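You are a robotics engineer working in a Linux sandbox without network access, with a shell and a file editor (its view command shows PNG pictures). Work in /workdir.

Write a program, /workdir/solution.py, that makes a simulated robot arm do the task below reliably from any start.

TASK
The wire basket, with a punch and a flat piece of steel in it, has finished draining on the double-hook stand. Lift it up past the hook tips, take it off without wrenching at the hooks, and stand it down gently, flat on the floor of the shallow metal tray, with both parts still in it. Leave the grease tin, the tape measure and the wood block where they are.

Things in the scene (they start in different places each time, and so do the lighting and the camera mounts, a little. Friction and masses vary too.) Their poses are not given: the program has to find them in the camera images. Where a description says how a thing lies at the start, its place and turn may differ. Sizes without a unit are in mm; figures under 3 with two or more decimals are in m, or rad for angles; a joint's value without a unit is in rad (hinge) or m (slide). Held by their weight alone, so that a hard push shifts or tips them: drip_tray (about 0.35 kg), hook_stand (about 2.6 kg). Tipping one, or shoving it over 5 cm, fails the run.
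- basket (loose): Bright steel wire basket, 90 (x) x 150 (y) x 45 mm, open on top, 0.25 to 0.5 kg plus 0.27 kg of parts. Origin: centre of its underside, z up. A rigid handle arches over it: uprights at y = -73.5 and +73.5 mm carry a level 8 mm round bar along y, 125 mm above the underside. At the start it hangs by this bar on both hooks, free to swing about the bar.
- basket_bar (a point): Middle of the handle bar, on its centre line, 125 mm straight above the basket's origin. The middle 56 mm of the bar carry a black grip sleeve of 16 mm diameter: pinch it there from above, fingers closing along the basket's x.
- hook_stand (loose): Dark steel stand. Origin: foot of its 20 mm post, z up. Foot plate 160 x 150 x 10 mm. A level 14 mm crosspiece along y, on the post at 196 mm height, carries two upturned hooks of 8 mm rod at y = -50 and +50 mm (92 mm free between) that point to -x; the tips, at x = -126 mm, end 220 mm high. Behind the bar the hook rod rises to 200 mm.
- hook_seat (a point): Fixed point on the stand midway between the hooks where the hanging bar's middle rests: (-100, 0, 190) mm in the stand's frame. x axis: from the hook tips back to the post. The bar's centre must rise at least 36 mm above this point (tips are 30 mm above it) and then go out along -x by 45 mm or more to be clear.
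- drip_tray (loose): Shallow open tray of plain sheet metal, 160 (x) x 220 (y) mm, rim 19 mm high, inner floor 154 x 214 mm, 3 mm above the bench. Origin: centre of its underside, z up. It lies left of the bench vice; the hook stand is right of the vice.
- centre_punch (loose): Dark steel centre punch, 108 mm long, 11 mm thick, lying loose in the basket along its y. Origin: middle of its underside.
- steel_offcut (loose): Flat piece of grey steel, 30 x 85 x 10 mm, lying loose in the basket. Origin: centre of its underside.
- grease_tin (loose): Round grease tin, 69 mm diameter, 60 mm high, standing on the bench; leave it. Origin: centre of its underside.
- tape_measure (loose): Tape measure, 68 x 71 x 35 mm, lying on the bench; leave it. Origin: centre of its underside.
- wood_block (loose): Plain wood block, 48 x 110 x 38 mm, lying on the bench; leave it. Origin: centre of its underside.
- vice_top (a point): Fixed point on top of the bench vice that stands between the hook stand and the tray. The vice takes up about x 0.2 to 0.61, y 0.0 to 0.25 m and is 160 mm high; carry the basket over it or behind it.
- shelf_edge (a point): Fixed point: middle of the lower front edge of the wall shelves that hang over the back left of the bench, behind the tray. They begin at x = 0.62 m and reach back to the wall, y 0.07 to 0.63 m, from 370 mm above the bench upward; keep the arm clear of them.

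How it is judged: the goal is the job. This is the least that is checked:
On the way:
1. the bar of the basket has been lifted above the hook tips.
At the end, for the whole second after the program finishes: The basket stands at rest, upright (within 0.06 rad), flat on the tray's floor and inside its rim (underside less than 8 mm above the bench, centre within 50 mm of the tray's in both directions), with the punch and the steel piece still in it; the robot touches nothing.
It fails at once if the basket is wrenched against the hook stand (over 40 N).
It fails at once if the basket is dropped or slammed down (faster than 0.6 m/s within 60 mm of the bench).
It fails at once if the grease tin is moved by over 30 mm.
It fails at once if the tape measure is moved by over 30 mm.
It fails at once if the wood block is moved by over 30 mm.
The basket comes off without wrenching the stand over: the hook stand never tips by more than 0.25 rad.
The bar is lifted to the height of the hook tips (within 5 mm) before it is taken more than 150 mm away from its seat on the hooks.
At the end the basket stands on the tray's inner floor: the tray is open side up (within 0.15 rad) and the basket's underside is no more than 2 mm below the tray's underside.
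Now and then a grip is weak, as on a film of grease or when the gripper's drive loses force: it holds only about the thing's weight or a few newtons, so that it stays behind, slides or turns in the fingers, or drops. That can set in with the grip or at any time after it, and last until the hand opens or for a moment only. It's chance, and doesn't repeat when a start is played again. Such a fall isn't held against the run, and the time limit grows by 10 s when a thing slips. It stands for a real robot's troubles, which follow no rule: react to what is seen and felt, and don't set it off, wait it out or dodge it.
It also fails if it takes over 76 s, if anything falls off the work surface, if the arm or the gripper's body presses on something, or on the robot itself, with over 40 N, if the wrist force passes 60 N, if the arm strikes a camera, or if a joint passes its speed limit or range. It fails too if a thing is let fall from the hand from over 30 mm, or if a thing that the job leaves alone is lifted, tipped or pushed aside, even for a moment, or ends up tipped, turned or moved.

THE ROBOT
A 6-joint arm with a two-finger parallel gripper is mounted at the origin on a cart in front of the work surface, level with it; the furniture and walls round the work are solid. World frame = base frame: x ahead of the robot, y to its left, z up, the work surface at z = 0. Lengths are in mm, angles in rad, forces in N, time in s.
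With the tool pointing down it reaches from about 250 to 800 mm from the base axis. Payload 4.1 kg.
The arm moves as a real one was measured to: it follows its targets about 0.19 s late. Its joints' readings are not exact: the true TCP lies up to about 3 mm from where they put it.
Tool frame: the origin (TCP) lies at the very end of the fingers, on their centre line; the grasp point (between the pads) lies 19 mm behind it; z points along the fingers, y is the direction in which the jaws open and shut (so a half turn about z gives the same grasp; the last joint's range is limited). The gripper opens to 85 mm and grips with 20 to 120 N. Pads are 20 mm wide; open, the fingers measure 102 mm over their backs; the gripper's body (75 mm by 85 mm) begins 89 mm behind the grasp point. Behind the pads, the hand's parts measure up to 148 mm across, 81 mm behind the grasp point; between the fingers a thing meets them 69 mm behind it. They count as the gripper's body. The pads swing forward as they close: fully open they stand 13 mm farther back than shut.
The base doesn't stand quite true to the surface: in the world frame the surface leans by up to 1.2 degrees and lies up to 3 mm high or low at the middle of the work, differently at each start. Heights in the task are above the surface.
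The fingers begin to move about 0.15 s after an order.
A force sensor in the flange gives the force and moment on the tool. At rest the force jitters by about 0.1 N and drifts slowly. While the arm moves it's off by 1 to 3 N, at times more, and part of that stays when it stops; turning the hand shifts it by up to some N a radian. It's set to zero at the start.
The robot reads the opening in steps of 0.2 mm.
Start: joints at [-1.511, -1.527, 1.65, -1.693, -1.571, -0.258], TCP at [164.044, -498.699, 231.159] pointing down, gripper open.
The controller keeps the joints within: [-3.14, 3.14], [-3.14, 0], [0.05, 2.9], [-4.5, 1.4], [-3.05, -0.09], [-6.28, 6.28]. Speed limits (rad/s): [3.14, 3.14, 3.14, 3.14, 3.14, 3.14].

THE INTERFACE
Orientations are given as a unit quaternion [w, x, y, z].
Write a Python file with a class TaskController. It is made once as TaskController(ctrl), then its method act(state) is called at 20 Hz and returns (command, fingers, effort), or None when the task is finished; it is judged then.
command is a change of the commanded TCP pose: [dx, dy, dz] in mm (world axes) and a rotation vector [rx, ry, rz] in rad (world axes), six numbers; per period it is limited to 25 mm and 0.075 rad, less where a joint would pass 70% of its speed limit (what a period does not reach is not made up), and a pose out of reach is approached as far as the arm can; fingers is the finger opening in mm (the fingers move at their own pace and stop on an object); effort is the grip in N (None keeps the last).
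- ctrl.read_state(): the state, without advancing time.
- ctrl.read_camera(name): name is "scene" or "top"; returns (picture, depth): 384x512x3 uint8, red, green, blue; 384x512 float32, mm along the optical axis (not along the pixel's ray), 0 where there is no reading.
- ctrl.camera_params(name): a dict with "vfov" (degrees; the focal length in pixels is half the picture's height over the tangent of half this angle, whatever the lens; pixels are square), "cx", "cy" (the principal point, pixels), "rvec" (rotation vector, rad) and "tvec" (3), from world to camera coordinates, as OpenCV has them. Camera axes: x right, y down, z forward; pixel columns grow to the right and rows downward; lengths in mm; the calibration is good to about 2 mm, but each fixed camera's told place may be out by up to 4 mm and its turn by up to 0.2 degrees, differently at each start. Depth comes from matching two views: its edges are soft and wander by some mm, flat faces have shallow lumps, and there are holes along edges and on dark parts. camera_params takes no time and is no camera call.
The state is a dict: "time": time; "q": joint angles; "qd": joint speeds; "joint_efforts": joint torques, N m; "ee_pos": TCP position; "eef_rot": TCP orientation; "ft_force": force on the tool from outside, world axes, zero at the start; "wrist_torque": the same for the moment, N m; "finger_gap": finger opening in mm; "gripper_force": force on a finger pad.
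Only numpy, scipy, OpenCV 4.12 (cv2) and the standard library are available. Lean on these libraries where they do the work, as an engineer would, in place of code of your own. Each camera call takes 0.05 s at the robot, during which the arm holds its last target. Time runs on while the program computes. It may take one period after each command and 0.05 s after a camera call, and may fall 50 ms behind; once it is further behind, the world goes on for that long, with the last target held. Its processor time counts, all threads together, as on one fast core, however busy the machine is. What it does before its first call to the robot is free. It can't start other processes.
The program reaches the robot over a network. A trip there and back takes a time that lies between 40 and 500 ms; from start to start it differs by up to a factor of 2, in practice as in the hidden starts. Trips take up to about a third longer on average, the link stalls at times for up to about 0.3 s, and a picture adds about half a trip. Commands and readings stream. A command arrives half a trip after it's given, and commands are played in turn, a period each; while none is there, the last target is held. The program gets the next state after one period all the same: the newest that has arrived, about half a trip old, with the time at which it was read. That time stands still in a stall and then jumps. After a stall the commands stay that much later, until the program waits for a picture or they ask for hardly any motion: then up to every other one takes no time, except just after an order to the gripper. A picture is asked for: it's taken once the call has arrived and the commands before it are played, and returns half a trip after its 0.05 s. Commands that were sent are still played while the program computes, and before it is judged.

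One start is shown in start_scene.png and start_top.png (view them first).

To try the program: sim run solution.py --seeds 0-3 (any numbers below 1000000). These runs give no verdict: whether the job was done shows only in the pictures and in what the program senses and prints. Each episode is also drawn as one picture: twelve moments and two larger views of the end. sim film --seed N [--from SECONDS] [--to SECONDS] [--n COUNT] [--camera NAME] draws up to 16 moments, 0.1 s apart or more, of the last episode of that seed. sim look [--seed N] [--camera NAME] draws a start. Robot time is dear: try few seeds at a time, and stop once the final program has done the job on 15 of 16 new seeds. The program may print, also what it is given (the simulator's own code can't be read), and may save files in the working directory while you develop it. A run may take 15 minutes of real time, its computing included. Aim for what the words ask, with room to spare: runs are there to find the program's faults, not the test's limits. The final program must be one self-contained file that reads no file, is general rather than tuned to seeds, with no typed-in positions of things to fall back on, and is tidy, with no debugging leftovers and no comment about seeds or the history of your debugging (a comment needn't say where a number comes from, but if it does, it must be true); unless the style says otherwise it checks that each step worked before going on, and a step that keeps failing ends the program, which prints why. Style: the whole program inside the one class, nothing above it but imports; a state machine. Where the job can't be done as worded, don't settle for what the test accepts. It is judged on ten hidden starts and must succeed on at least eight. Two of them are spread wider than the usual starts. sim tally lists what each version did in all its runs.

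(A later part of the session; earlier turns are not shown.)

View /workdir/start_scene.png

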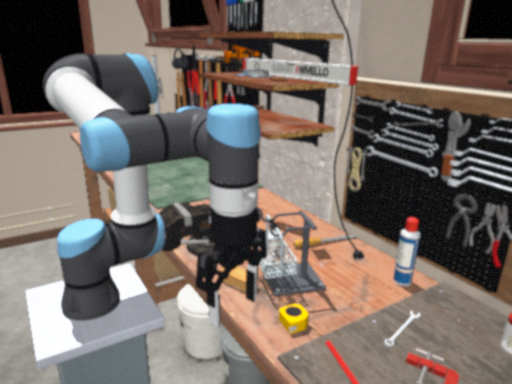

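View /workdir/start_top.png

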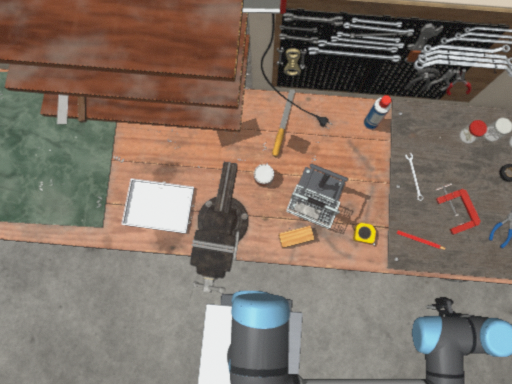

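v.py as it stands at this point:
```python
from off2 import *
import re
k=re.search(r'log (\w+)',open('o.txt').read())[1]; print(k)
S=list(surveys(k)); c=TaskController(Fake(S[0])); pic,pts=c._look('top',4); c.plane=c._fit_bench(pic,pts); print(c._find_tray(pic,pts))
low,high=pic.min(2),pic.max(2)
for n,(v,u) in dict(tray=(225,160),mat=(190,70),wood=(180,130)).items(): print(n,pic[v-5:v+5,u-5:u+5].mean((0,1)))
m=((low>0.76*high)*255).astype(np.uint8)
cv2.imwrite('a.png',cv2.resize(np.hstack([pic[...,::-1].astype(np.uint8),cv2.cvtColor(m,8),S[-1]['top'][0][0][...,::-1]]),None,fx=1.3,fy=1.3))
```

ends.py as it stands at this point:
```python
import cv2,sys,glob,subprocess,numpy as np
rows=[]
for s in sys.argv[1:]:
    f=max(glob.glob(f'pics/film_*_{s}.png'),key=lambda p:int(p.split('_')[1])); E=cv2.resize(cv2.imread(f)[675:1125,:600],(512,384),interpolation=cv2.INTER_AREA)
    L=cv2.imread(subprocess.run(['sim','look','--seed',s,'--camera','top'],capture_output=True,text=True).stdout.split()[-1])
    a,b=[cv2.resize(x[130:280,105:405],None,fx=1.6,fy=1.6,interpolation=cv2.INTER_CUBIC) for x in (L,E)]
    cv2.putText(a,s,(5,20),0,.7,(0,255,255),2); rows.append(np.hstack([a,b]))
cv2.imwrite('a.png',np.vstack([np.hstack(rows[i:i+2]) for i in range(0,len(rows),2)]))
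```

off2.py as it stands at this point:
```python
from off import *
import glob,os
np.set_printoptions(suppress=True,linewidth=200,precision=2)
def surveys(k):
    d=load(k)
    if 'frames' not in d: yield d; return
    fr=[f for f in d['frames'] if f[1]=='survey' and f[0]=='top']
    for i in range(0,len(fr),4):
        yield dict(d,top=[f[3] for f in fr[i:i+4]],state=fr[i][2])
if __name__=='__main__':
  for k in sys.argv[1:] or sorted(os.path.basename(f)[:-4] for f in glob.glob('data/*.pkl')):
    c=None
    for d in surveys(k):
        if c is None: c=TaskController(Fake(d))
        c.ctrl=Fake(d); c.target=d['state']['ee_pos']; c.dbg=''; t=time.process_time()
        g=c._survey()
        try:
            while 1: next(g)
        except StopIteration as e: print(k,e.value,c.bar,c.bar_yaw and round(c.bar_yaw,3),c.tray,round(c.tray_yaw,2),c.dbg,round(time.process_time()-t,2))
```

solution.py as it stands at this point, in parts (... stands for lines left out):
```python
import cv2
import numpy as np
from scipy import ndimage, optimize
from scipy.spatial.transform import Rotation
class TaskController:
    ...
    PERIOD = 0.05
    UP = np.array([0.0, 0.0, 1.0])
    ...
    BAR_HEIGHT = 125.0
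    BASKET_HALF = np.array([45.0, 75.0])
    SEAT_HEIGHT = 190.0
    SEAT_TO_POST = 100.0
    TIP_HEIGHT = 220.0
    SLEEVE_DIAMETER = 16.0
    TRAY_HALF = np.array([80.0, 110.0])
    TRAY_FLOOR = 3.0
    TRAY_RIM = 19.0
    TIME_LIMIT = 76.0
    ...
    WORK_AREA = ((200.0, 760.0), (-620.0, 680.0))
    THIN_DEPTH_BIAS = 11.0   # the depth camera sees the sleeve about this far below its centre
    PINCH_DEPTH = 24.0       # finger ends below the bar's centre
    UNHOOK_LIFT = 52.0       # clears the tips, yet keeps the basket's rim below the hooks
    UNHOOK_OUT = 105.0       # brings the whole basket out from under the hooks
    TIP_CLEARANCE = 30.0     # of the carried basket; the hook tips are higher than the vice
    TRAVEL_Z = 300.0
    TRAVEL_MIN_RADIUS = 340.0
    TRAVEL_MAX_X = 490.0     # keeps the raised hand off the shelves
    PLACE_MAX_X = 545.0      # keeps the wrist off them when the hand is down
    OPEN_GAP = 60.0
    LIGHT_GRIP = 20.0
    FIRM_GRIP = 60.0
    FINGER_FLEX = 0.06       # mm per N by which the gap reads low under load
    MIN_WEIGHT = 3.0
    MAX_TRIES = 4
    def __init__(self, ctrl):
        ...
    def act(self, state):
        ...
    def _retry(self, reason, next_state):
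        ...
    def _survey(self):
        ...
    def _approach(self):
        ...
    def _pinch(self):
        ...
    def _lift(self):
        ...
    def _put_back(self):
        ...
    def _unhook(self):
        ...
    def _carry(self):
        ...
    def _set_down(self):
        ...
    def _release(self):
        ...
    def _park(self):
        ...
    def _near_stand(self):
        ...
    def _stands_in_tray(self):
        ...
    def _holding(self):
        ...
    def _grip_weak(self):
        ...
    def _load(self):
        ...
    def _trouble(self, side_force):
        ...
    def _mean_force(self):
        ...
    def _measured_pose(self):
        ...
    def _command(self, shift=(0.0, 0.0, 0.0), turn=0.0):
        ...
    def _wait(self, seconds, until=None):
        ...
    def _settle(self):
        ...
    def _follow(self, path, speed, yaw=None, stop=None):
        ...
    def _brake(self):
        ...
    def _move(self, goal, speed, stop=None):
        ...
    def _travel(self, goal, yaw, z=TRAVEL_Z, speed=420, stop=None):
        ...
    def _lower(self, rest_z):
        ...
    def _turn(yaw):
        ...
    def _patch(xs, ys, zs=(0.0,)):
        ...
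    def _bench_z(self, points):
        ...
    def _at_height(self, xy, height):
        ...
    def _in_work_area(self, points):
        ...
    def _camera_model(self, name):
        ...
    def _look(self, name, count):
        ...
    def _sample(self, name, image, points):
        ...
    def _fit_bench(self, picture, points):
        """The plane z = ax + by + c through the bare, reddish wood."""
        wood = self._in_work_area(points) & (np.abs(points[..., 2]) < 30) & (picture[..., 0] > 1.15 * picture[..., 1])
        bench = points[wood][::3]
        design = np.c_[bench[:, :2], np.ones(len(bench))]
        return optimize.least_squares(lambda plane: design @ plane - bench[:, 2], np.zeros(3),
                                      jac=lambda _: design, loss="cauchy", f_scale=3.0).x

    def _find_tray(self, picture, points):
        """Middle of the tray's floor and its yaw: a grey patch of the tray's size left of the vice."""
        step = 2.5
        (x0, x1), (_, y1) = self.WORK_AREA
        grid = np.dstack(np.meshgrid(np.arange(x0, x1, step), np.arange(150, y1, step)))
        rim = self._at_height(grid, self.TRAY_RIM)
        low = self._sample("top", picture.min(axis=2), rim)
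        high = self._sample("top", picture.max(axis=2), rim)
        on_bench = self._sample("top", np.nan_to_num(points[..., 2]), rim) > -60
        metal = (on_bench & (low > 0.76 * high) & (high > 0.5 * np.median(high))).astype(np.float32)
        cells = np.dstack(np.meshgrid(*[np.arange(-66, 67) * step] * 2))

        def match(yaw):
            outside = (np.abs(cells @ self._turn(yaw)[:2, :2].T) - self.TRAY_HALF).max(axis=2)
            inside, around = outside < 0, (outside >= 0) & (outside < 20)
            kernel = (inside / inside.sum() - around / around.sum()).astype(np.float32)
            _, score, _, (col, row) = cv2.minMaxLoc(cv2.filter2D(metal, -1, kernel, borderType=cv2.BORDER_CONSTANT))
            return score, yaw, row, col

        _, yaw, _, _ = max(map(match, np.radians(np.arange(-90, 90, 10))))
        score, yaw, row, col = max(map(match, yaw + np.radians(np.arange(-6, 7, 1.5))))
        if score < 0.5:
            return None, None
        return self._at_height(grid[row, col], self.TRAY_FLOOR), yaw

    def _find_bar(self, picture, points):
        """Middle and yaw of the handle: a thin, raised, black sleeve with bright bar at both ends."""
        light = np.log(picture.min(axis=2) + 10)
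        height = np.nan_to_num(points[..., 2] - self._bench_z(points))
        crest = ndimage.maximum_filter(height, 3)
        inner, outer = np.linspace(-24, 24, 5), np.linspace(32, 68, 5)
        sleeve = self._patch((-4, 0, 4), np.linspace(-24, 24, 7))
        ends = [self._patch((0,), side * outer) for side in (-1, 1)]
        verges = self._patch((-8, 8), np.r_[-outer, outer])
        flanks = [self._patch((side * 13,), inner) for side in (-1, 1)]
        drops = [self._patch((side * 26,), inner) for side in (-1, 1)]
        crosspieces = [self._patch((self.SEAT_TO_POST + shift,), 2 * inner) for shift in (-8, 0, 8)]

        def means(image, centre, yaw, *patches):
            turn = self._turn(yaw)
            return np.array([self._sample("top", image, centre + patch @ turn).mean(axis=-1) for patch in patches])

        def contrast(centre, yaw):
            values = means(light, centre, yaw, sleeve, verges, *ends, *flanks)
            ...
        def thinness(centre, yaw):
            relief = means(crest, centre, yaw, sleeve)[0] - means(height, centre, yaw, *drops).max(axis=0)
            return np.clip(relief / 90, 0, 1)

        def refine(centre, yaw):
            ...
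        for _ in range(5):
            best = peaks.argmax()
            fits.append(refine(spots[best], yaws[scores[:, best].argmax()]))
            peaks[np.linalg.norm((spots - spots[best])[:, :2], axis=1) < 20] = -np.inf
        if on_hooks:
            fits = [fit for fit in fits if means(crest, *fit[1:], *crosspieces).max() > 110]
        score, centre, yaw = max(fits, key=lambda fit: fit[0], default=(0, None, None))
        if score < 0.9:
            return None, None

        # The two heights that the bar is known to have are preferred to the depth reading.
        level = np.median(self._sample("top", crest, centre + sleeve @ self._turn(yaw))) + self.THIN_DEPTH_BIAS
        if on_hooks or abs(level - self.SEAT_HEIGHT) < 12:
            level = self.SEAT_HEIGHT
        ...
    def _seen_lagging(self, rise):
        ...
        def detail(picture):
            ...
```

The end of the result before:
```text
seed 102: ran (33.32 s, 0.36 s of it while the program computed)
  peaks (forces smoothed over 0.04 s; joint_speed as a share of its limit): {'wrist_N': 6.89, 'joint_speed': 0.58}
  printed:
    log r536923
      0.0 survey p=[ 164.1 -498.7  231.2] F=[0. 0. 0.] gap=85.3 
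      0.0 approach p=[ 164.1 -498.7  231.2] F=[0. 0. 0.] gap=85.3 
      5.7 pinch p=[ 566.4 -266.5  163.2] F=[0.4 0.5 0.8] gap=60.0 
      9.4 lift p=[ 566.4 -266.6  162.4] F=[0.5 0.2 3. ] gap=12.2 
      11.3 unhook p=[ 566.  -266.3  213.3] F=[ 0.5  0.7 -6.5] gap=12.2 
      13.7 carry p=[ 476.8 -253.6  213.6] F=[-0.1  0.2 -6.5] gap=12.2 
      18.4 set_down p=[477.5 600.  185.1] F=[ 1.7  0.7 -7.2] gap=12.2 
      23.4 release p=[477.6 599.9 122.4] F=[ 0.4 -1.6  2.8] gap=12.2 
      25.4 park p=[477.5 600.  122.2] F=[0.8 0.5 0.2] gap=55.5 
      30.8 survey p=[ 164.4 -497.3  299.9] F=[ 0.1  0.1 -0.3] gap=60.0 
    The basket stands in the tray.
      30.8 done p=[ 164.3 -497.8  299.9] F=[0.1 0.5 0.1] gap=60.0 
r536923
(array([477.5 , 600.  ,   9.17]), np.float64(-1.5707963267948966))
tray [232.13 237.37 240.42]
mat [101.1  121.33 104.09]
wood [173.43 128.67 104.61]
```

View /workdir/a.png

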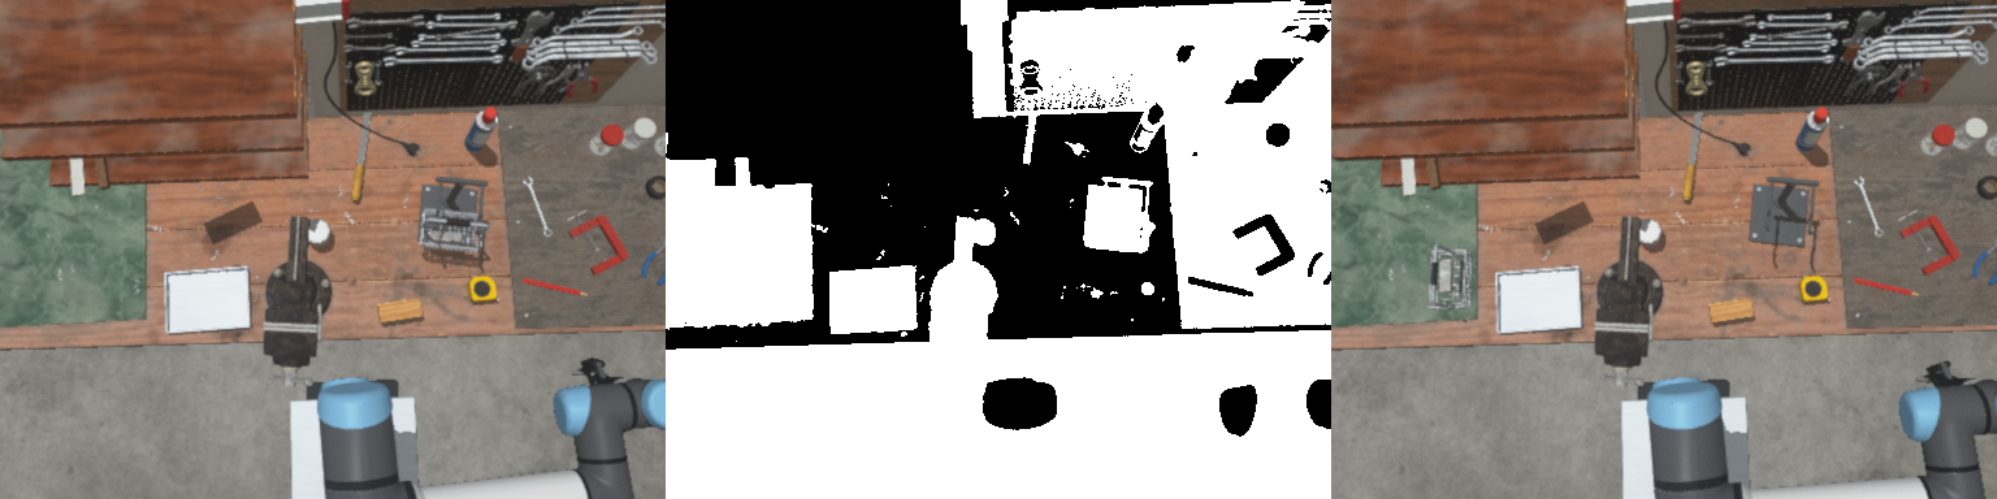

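```bash
cd /workdir; python3 - <<'E'
s=open('solution.py').read()
a=s.index('    def _find_tray'); b=s.index('    def _find_bar')
s=s[:a]+'''    def _find_tray(self, picture, points):
        """Middle of the tray's floor and its yaw: a bright, grey patch that ends on all four sides."""
        step, border = 3.0, 56
        (x0, x1), (_, y1) = self.WORK_AREA
        pad = step * border
        grid = np.dstack(np.meshgrid(np.arange(x0 - pad, x1 + pad, step), np.arange(150 - pad, y1 + pad, step)))
        rim = self._at_height(grid, self.TRAY_RIM)
        low = self._sample("top", picture.min(axis=2), rim)
        high = self._sample("top", picture.max(axis=2), rim)
        on_bench = np.abs(self._sample("top", np.nan_to_num(points[..., 2]), rim)) < 60
        grey = np.interp(low / np.maximum(high, 1), (0.75, 0.88), (0, 1))
        bright = np.interp(low / np.median(low[on_bench]), (1.2, 1.7), (0, 1))
        metal = (on_bench * grey * (1 + bright) / 2).astype(np.float32)
        cells = np.dstack(np.meshgrid(*[np.arange(-border, border + 1) * step] * 2))

        def regions(yaw):
            """Masks of the tray and of a strip outside each of its sides."""
            local = cells @ self._turn(yaw)[:2, :2].T
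            beyond = np.abs(local) - self.TRAY_HALF
            strips = [(beyond[..., axis] >= 0) & (beyond[..., axis] < 20) & (beyond[..., 1 - axis] < 0)
                      & (side * local[..., axis] > 0) for axis in (0, 1) for side in (-1, 1)]
            return beyond.max(axis=2) < 0, strips

        def match(yaw):
            inside, strips = regions(yaw)
            around = np.any(strips, axis=0)
            kernel = (inside / inside.sum() - around / around.sum()).astype(np.float32)
            _, score, _, (col, row) = cv2.minMaxLoc(cv2.matchTemplate(metal, kernel, cv2.TM_CCORR))
            return score, yaw, row, col

        _, yaw, _, _ = max(map(match, np.radians(np.arange(-90, 90, 10))))
        _, yaw, row, col = max(map(match, yaw + np.radians(np.arange(-6, 7, 1.5))))
        inside, strips = regions(yaw)
        window = metal[row:row + len(cells), col:col + len(cells)]
        if window[inside].mean() - max(window[strip].mean() for strip in strips) < 0.2:
            return None, None
        return self._at_height(grid[row + border, col + border], self.TRAY_FLOOR), yaw

'''+s[b:]
open('solution.py','w').write(s)
E
mkdir -p looks; for s in $(seq 200 259) 20 106; do cp $(sim look --seed $s --camera top | awk '{print $2}') looks/$s.png; done
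sed 's/^        if window\[inside\].mean() - max\(.*\) < 0.2:/        self.dbg=(window[inside].mean(), window[inside].mean() - max\1)\n&/; s/^        if score < 0.9:/        self.dbg=score\n&/' solution.py > sdbg.py
cat > v.py <<'E'
from off2 import *
from sdbg import TaskController
for k in sorted(os.path.basename(f)[:-4] for f in glob.glob('data/*.pkl')):
    d=next(surveys(k)); c=TaskController(Fake(d)); pic,pts=c._look('top',4); c.plane=c._fit_bench(pic,pts); t=time.process_time(); r=c._find_tray(pic,pts); t=time.process_time()-t; a=np.round(c.dbg,2); c._find_bar(pic,pts)
    print(k,r[0],round(r[1],2),a,round(t,2),'bar',round(c.dbg,2))
d=load('c3'); c=TaskController(Fake(d)); c.plane=np.zeros(3); T=[]; sc=[]
for f in sorted(glob.glob('looks/*.png')):
    im=cv2.imread(f); p,y=c._find_tray(im[...,::-1].astype(np.float32),np.zeros((384,512,3))); sc.append(c.dbg)
    if p is not None:
        P=p+[0,0,16]+np.array([[80,110,0],[80,-110,0],[-80,-110,0],[-80,110,0]])@c._turn(y)
        for q in proj(P,d['top_p']): cv2.circle(im,tuple(q.round().astype(int)),2,(0,0,255),-1)
    t=im[135:285,70:400].copy(); t=cv2.resize(t,None,fx=.95,fy=.95); cv2.putText(t,f[6:-4]+' %.2f'%c.dbg[1],(2,14),0,.5,(0,255,255),1); T.append(t)
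print(np.min(sc,0),np.median(sc,0))
T+=[T[0]*0]*(-len(T)%6); cv2.imwrite('a.png',np.vstack([np.hstack(T[i:i+6]) for i in range(0,len(T),6)]))
E
python3 v.py
```

View /workdir/a.png

```text
c0 [521.   387.    10.44] 0.1 [0.99 0.86] 0.27 bar 1.71
c1 [416. 372.  10.] -0.1 [0.99 0.86] 0.26 bar 2.03
c2 [434.  363.    6.2] -0.15 [0.98 0.88] 0.26 bar 1.99
c3 [461.   396.     4.38] -0.05 [0.98 0.84] 0.25 bar 1.97
r519763 [434.   363.     6.34] -0.15 [0.98 0.89] 0.27 bar 1.99
r522423 [455.  381.    9.2] -0.25 [0.99 0.86] 0.25 bar 1.69
r523726 [515.   378.     2.61] 0.15 [1.  0.8] 0.26 bar 1.62
r529981 [521.   387.    10.58] 0.1 [0.99 0.86] 0.26 bar 1.7
r532589 [497.   393.    -5.88] -0.05 [0.99 0.83] 0.26 bar 1.96
r534262 [461.   396.     4.52] -0.05 [0.98 0.84] 0.25 bar 1.94
r535223 [425.   366.    -2.35] -0.1 [0.92 0.71] 0.29 bar 1.91
r536923 [422.   378.     6.41] 0.05 [0.98 0.77] 0.26 bar 1.75
r537324 [455.   372.    11.55] -0.17 [1.   0.86] 0.25 bar 1.76
r539156 [458.   381.     8.65] 0.05 [0.99 0.86] 0.18 bar 2.01
r539193 [473.   387.     9.17] 0.03 [0.99 0.89] 0.19 bar 1.77
r540982 [416.   378.    -9.77] -0.12 [1.   0.82] 0.23 bar 2.09
r544148 [533.   384.    -1.19] 0.08 [1.   0.87] 0.26 bar 1.83
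r552440 [416.   372.    10.06] -0.1 [0.99 0.86] 0.24 bar 2.05
r553856 [446.   375.    -6.94] 0.15 [0.97 0.8 ] 0.27 bar 2.15
r554493 [467.   396.    -4.78] 0.15 [1.   0.83] 0.17 bar 1.91
r557913 [431.   396.     2.64] -0.17 [0.99 0.83] 0.25 bar 2.0
[0.85 0.52] [0.99 0.75]
```

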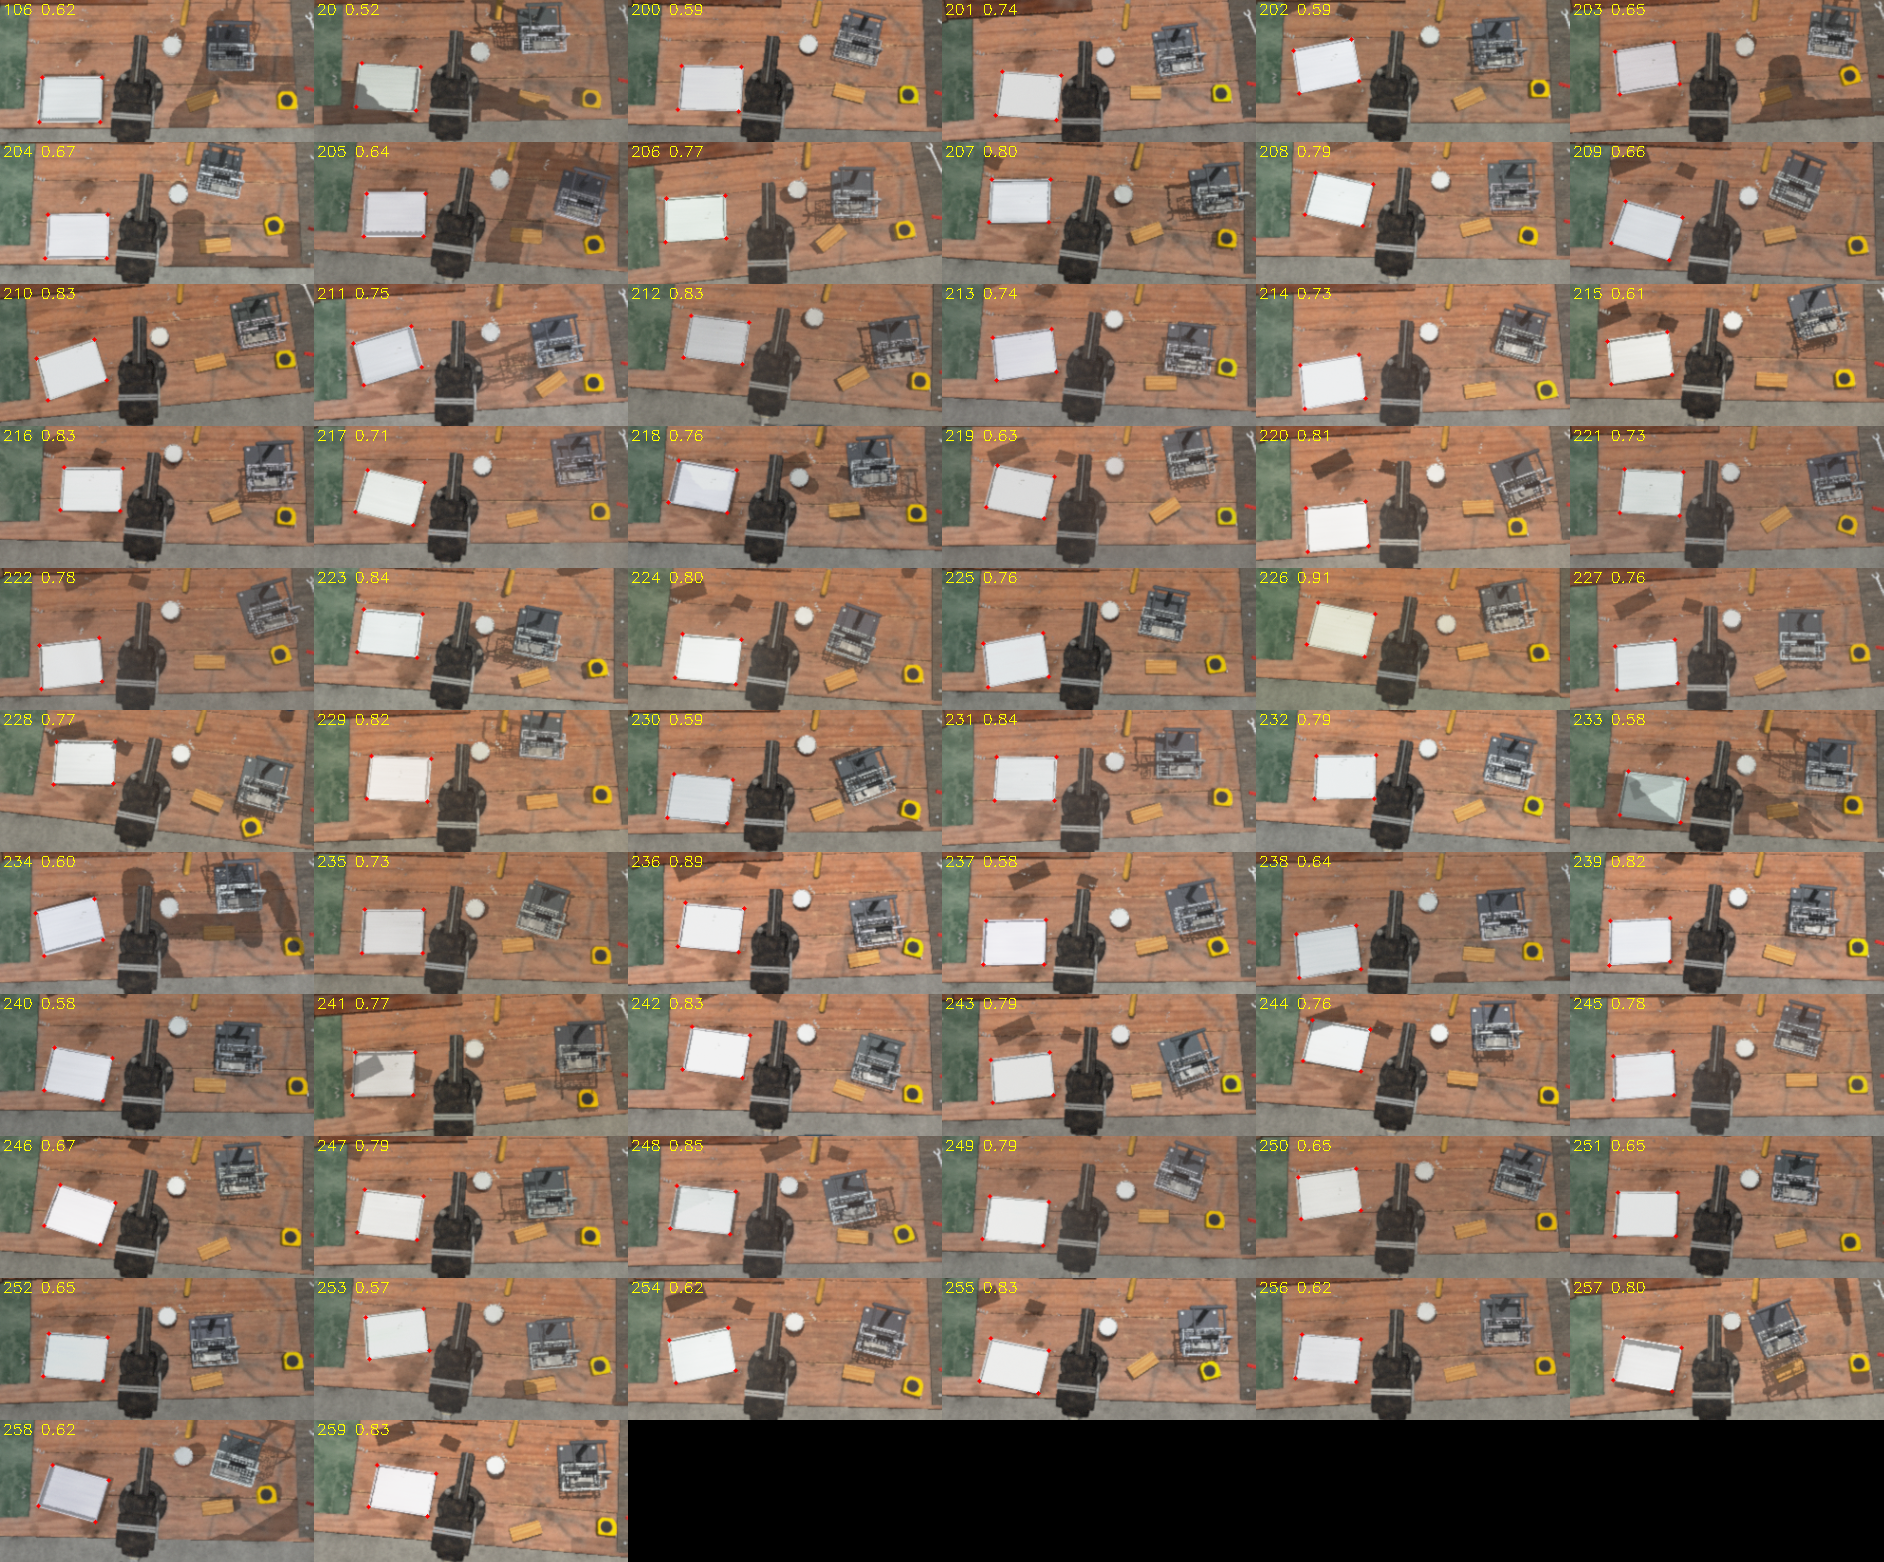

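```bash
cd /workdir; sed -i 's|return np.clip(relief / 90, 0, 1)|return 1+0*relief|; s|if score < 0.9:|if score < 0:|' sdbg.py; cat > v.py <<'E'
from off2 import *
from sdbg import TaskController
d=load('c3'); c=TaskController(Fake(d)); c.plane=np.zeros(3); T=[]; sc={}
cm_=c.cameras['top']; pts=cm_['centre']+cm_['rays']*((180-cm_['centre'][2])/cm_['rays'][...,2:]); pts[:,:265,2]=0; pts[250:,:,2]=0; pts[:,400:,2]=0; pts[:120,:,2]=0
for f in sorted(glob.glob('looks/*.png')):
    im=cv2.imread(f); p,y=c._find_bar(im[...,::-1].astype(np.float32),pts); sc[f[6:-4]]=round(float(c.dbg),2)
    Q=proj(p+np.array([[0,-74,0],[0,0,0],[0,74,0]])@c._turn(y),d['top_p']); u,v=Q[1].astype(int)
    im=cv2.resize(im,None,fx=3,fy=3,interpolation=cv2.INTER_CUBIC)
    for q in Q: cv2.circle(im,tuple(((q+.5)*3).astype(int)),2,(0,0,255),-1)
    t=im[v*3-90:v*3+70,u*3-100:u*3+100].copy(); cv2.putText(t,f[6:-4]+' %.2f'%c.dbg,(2,14),0,.5,(0,255,255),1); T.append(t)
print(sorted(sc.items(),key=lambda x:x[1])[:8])
T+=[T[0]*0]*(-len(T)%9); cv2.imwrite('a.png',np.vstack([np.hstack(T[i:i+9]) for i in range(0,len(T),9)]))
E
python3 v.py
```

View /workdir/a.png

```text
[('217', 1.4), ('224', 1.56), ('212', 1.59), ('222', 1.59), ('231', 1.59), ('253', 1.6), ('245', 1.64), ('214', 1.65)]
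```

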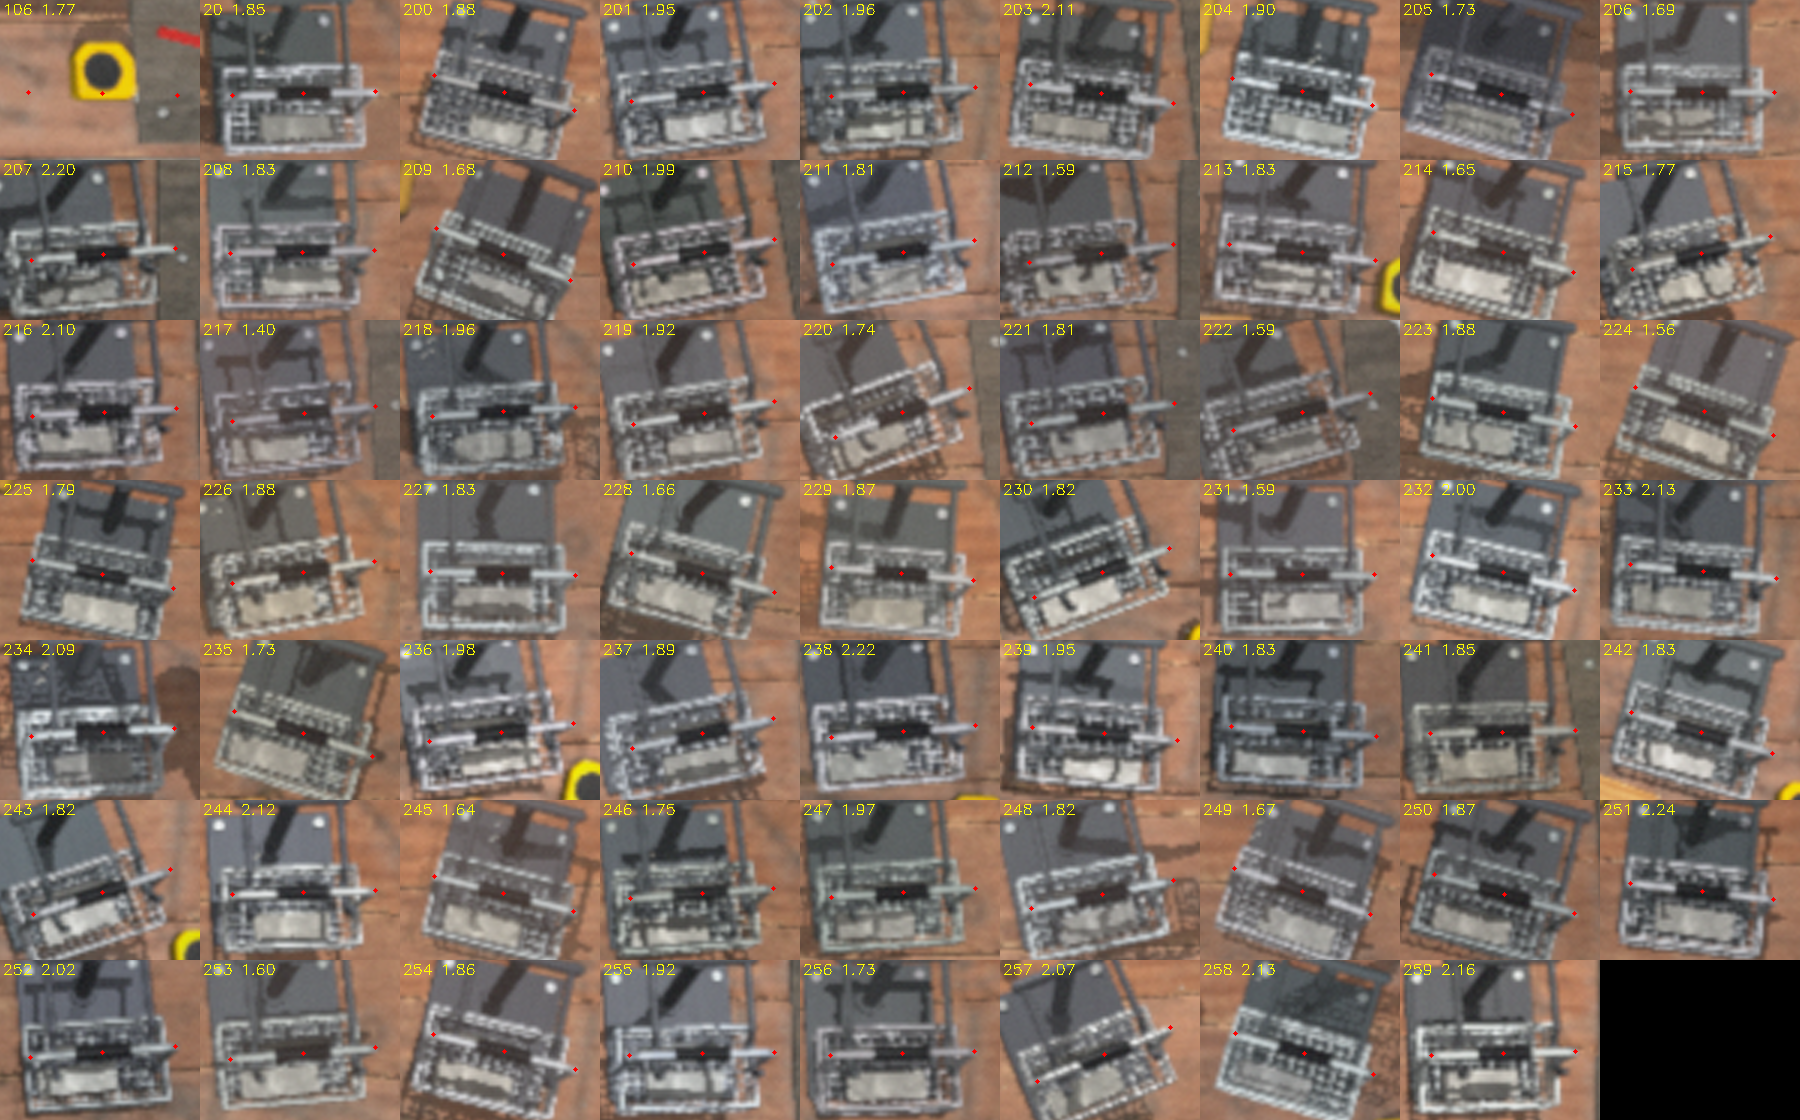

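```bash
cd /workdir; sim run solution.py --seeds 102 | grep -v drawn;  sim run solution.py --seeds 300-307 | grep -v "drawn\|printed"; python3 ends.py 102 102 300 301 302 303 304 305 306 307
```

View /workdir/a.png

```text
seed 102: ran (33.72 s, 0.2 s of it while the program computed)
  peaks (forces smoothed over 0.04 s; joint_speed as a share of its limit): {'wrist_N': 6.99, 'joint_speed': 0.42}
  printed:
    The basket stands in the tray.
1 run
seed 300: ran (31.44 s, 0.19 s of it while the program computed)
  peaks (forces smoothed over 0.04 s; joint_speed as a share of its limit): {'wrist_N': 7.66, 'joint_speed': 0.46}
    The basket stands in the tray.
seed 301: ran (31.39 s, 0.42 s of it while the program computed)
  peaks (forces smoothed over 0.04 s; joint_speed as a share of its limit): {'wrist_N': 6.89, 'joint_speed': 0.45}
    The basket stands in the tray.
seed 302: ran (30.13 s, 0.25 s of it while the program computed)
  peaks (forces smoothed over 0.04 s; joint_speed as a share of its limit): {'wrist_N': 6.51, 'joint_speed': 0.41}
    The basket stands in the tray.
seed 303: ran (52.32 s, 0.48 s of it while the program computed)
  peaks (forces smoothed over 0.04 s; joint_speed as a share of its limit): {'wrist_N': 8.68, 'joint_speed': 0.41}
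    10.1 s, in 'lift': the basket does not hang freely from the hand; trying again.
    The basket stands in the tray.
seed 304: ran (32.67 s, 0.21 s of it while the program computed)
  peaks (forces smoothed over 0.04 s; joint_speed as a share of its limit): {'wrist_N': 7.97, 'joint_speed': 0.44}
    The basket stands in the tray.
seed 305: ran (31.26 s, 0.23 s of it while the program computed)
  peaks (forces smoothed over 0.04 s; joint_speed as a share of its limit): {'wrist_N': 5.99, 'joint_speed': 0.46}
    The basket stands in the tray.
seed 306: ran (34.24 s, 0.38 s of it while the program computed)
  peaks (forces smoothed over 0.04 s; joint_speed as a share of its limit): {'wrist_N': 8.04, 'joint_speed': 0.45}
    The basket stands in the tray.
seed 307: ran (38.77 s, 0.27 s of it while the program computed)
  peaks (forces smoothed over 0.04 s; joint_speed as a share of its limit): {'wrist_N': 6.0, 'joint_speed': 0.4}
    10.1 s, in 'pinch': the gripper does not reach its force; trying again.
    The basket stands in the tray.
8 run
```

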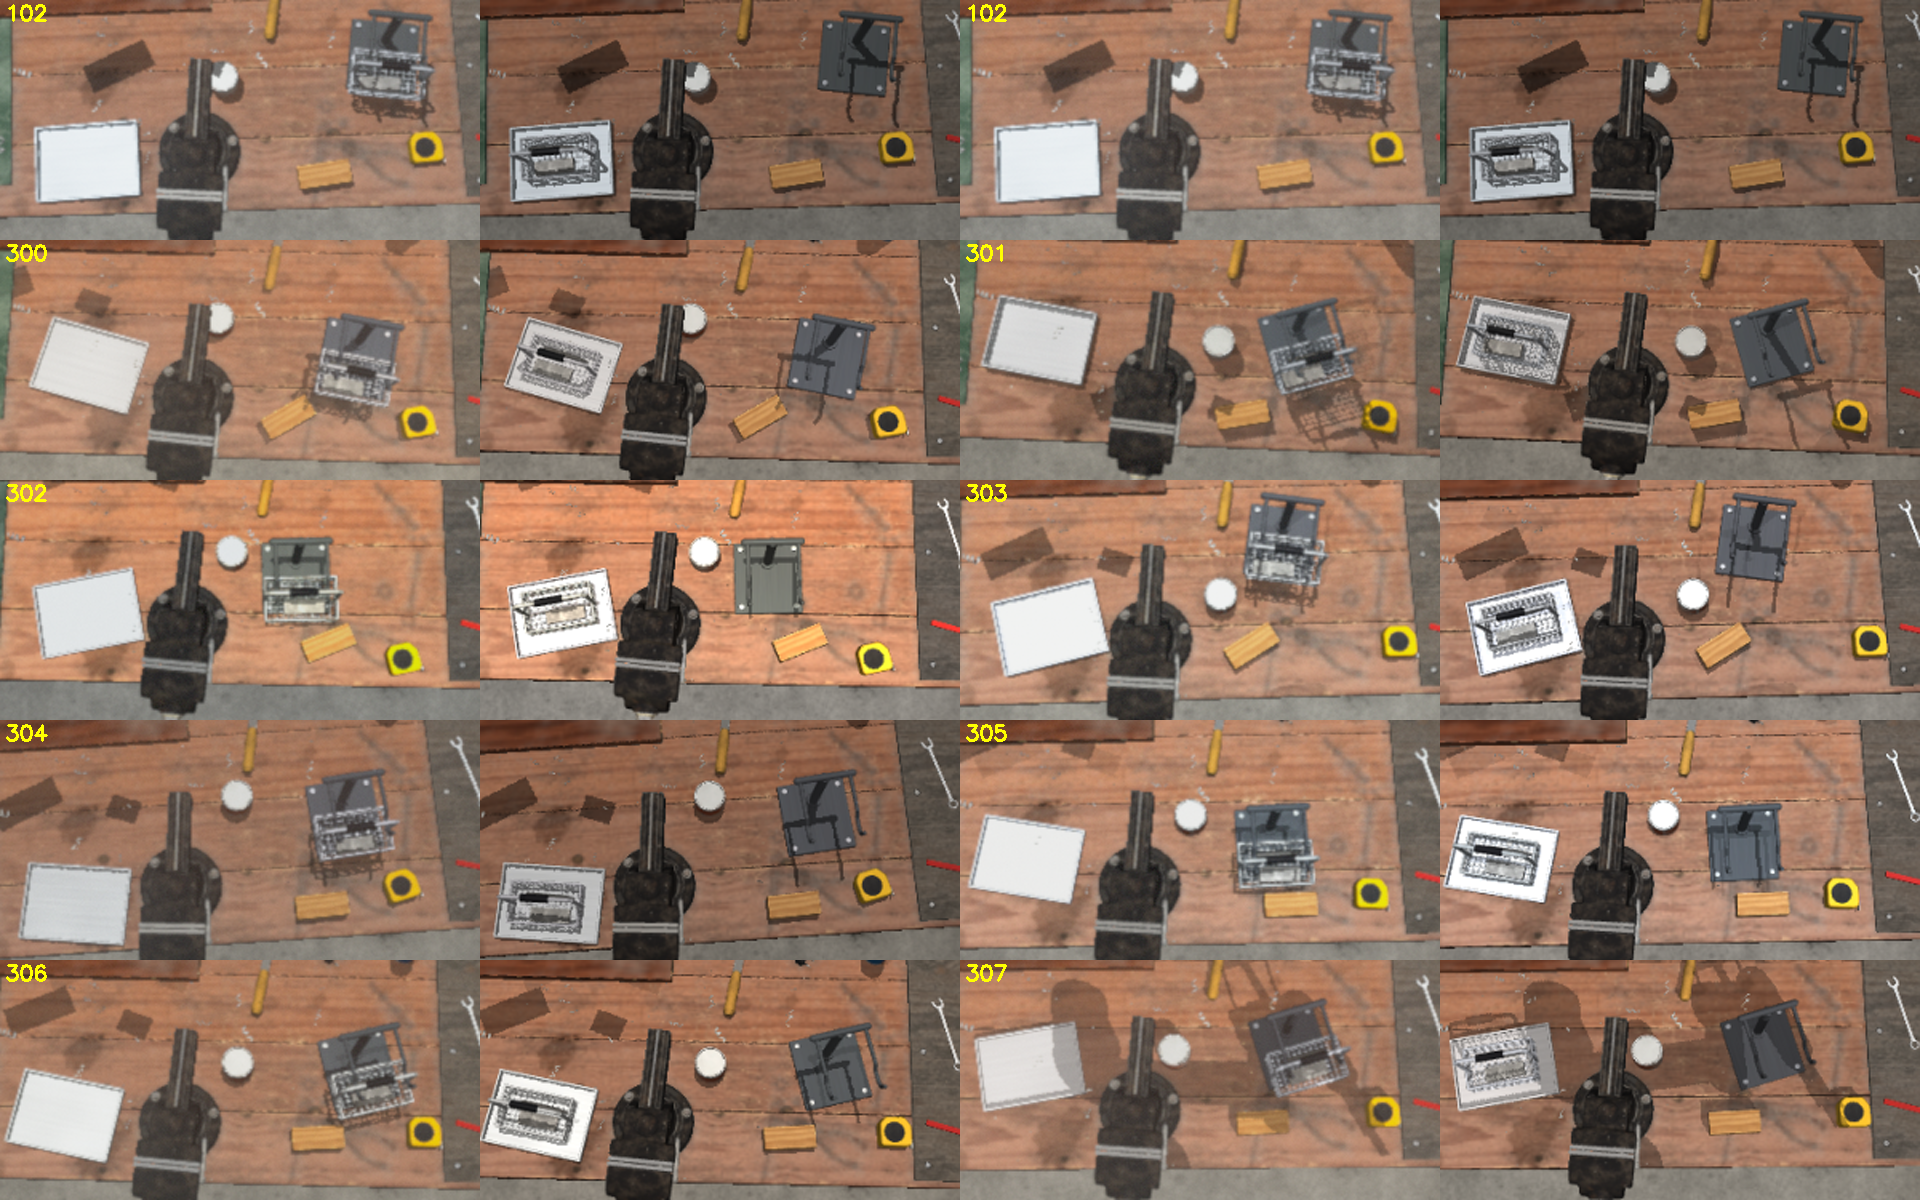

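```bash
cd /workdir; sim film --seed 303 --from 8.3 --to 12 --n 12; sim run solution.py --seeds 308-315 | grep -v "drawn\|printed"; python3 ends.py 308 309 310 311 312 313 314 315; ls -t pics/part*303*
```

View /workdir/a.png

```text
picture: /workdir/pics/part_2_303.png
seed 308: ran (33.21 s, 0.34 s of it while the program computed)
  peaks (forces smoothed over 0.04 s; joint_speed as a share of its limit): {'wrist_N': 8.45, 'joint_speed': 0.45}
    The basket stands in the tray.
seed 309: ran (31.61 s, 0.21 s of it while the program computed)
  peaks (forces smoothed over 0.04 s; joint_speed as a share of its limit): {'wrist_N': 6.94, 'joint_speed': 0.43}
    The basket stands in the tray.
seed 310: ran (31.46 s, 0.23 s of it while the program computed)
  peaks (forces smoothed over 0.04 s; joint_speed as a share of its limit): {'wrist_N': 7.21, 'joint_speed': 0.43}
    The basket stands in the tray.
seed 311: ran (29.84 s, 0.23 s of it while the program computed)
  peaks (forces smoothed over 0.04 s; joint_speed as a share of its limit): {'wrist_N': 8.32, 'joint_speed': 0.41}
    The basket stands in the tray.
seed 312: ran (32.42 s, 0.28 s of it while the program computed)
  peaks (forces smoothed over 0.04 s; joint_speed as a share of its limit): {'wrist_N': 6.94, 'joint_speed': 0.43}
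    The basket stands in the tray.
seed 313: ran (30.5 s, 0.26 s of it while the program computed)
  peaks (forces smoothed over 0.04 s; joint_speed as a share of its limit): {'wrist_N': 5.89, 'joint_speed': 0.41}
    The basket stands in the tray.
seed 314: ran (35.64 s, 0.27 s of it while the program computed)
  peaks (forces smoothed over 0.04 s; joint_speed as a share of its limit): {'wrist_N': 7.83, 'joint_speed': 0.42}
    9.0 s, in 'pinch': the gripper does not reach its force; trying again.
    The basket stands in the tray.
seed 315: ran (32.1 s, 0.25 s of it while the program computed)
  peaks (forces smoothed over 0.04 s; joint_speed as a share of its limit): {'wrist_N': 6.41, 'joint_speed': 0.45}
    The basket stands in the tray.
8 run
pics/part_2_303.png
```

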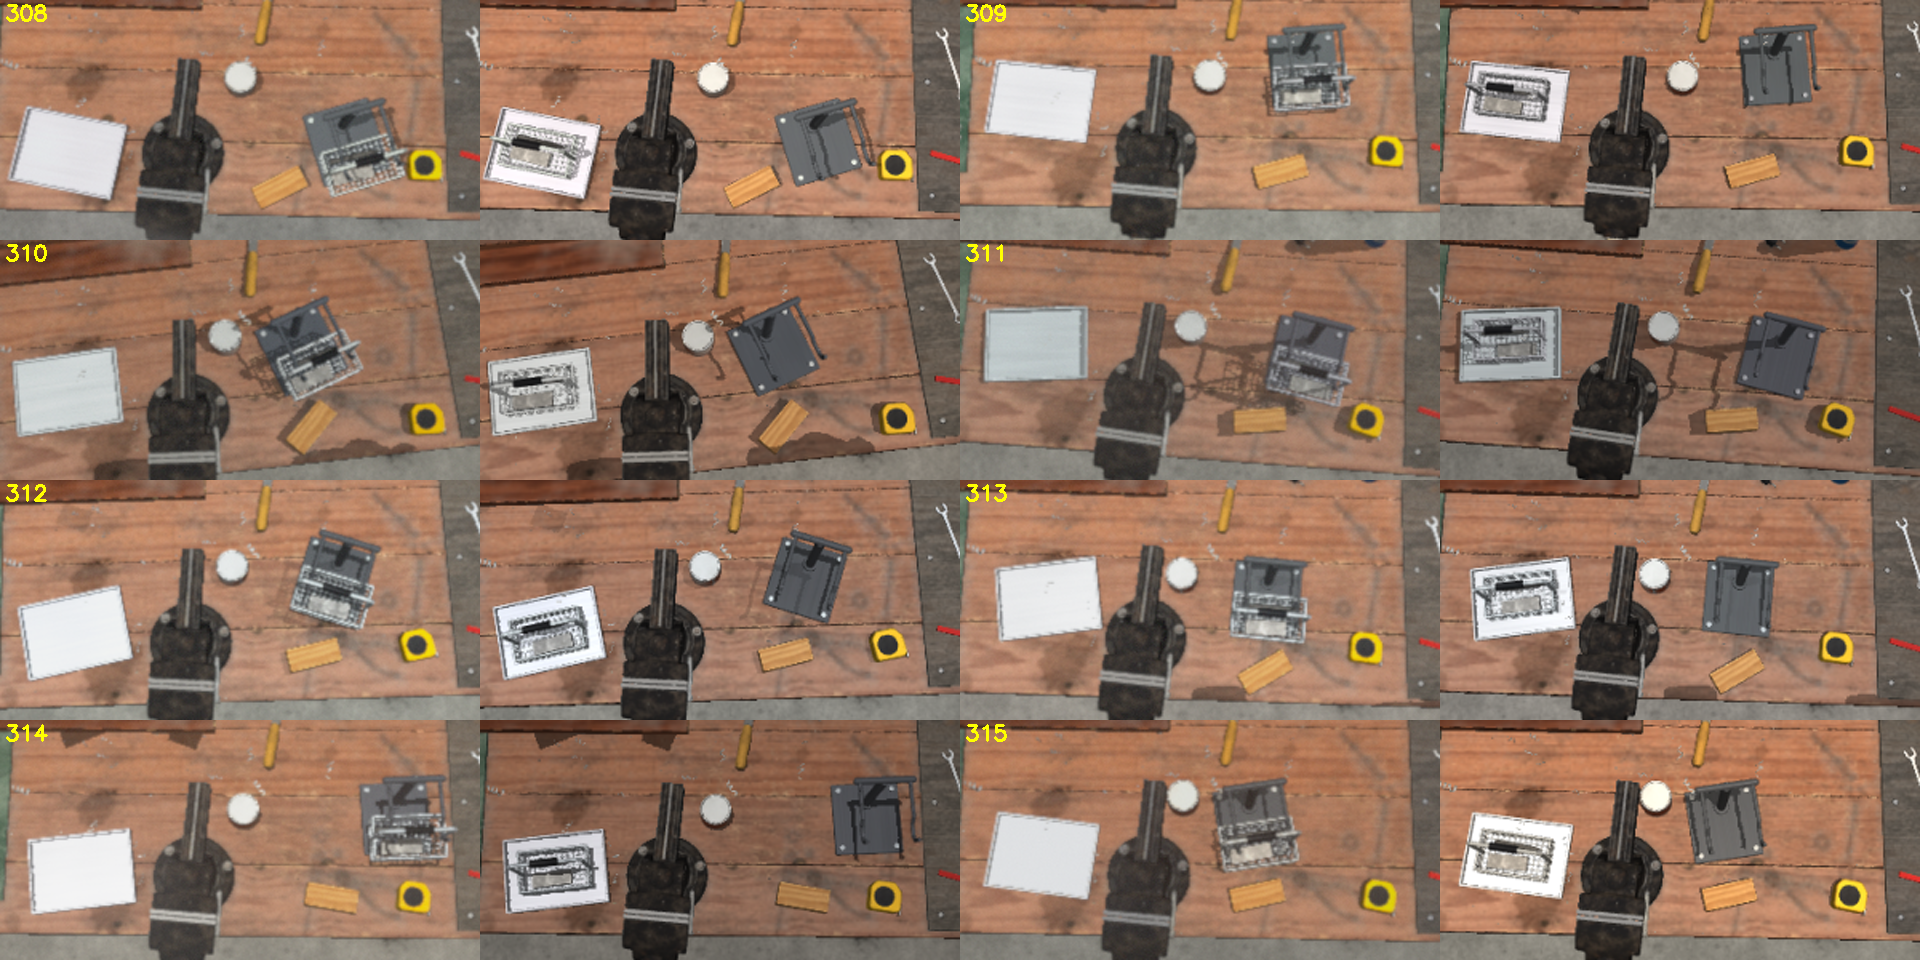

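View /workdir/pics/part_2_303.png

```bash
cd /workdir; sim tally; grep -n -i "dbg\|seed\|open(" solution.py; wc -l solution.py; rm -f dev*.py sdbg.py o*.txt
```

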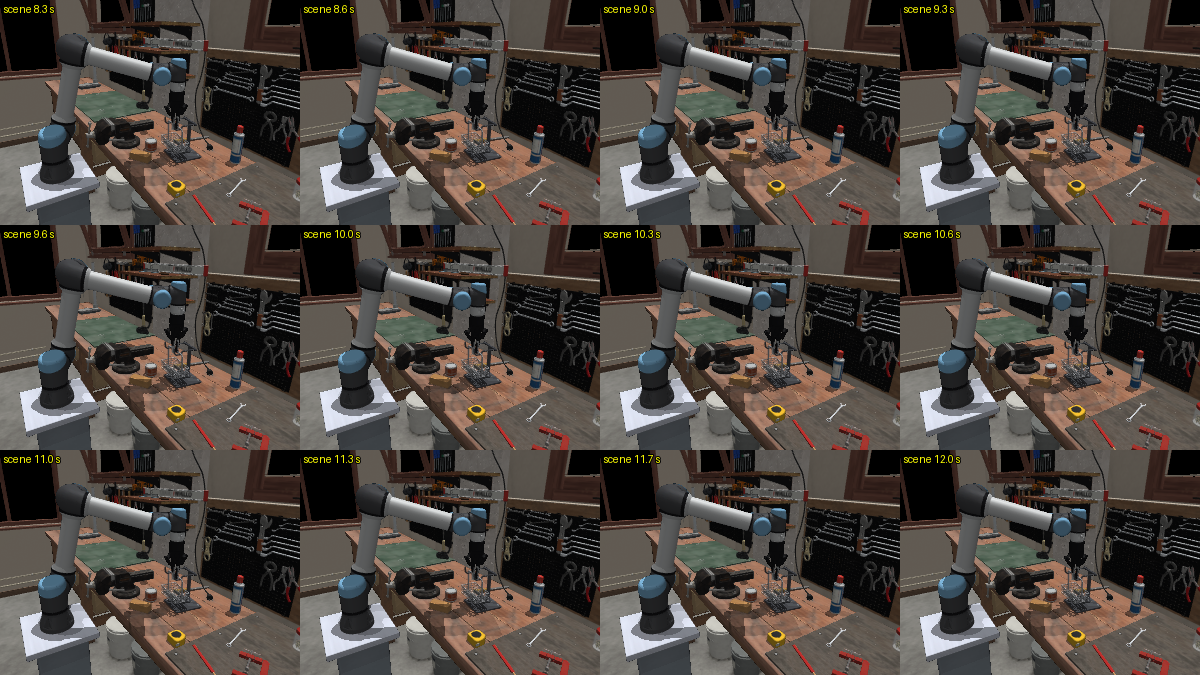

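```text
versions 1-1: 4 runs
version 2, dev.py: 2 runs, on seeds 0-1; peak wrist force 8 N, highest fall 0 mm, largest shift of a thing to be left alone 0 mm
version 3, dev.py: 4 runs, on seeds 2-5; peak wrist force 10 N, highest fall 2 mm, largest shift of a thing to be left alone 0 mm
version 4, dev.py: 6 runs, on seeds 10-15; peak wrist force 10 N, highest fall 4 mm, largest shift of a thing to be left alone 0 mm
version 5, dev.py: 6 runs, on seeds 10-15; peak wrist force 18 N, highest fall 160 mm, largest shift of a thing to be left alone 7 mm
version 6, dev.py: 4 runs, on seeds 11-14; peak wrist force 8 N, highest fall 4 mm, largest shift of a thing to be left alone 0 mm
version 7, dev20.py: 1 runs, on seeds 20; peak wrist force 6 N, highest fall 4 mm, largest shift of a thing to be left alone 0 mm
version 8, dev16.py: 1 runs, on seeds 16; peak wrist force 6 N, highest fall 59 mm, largest shift of a thing to be left alone 12 mm
version 9, dev17.py: 1 runs, on seeds 17; peak wrist force 7 N, highest fall 108 mm, largest shift of a thing to be left alone 0 mm
version 10, dev18.py: 1 runs, on seeds 18; peak wrist force 8 N, highest fall 26 mm, largest shift of a thing to be left alone 0 mm
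version 11, solution.py: 8 runs, on seeds 100-107; peak wrist force 8 N, highest fall 4 mm, largest shift of a thing to be left alone 0 mm
version 12, dev.py: 1 runs, on seeds 102; peak wrist force 7 N, highest fall 3 mm, largest shift of a thing to be left alone 0 mm
version 13, solution.py as it stands: 17 runs, on seeds 102,300-315; peak wrist force 9 N, highest fall 4 mm, largest shift of a thing to be left alone 0 mm
559 solution.py
```

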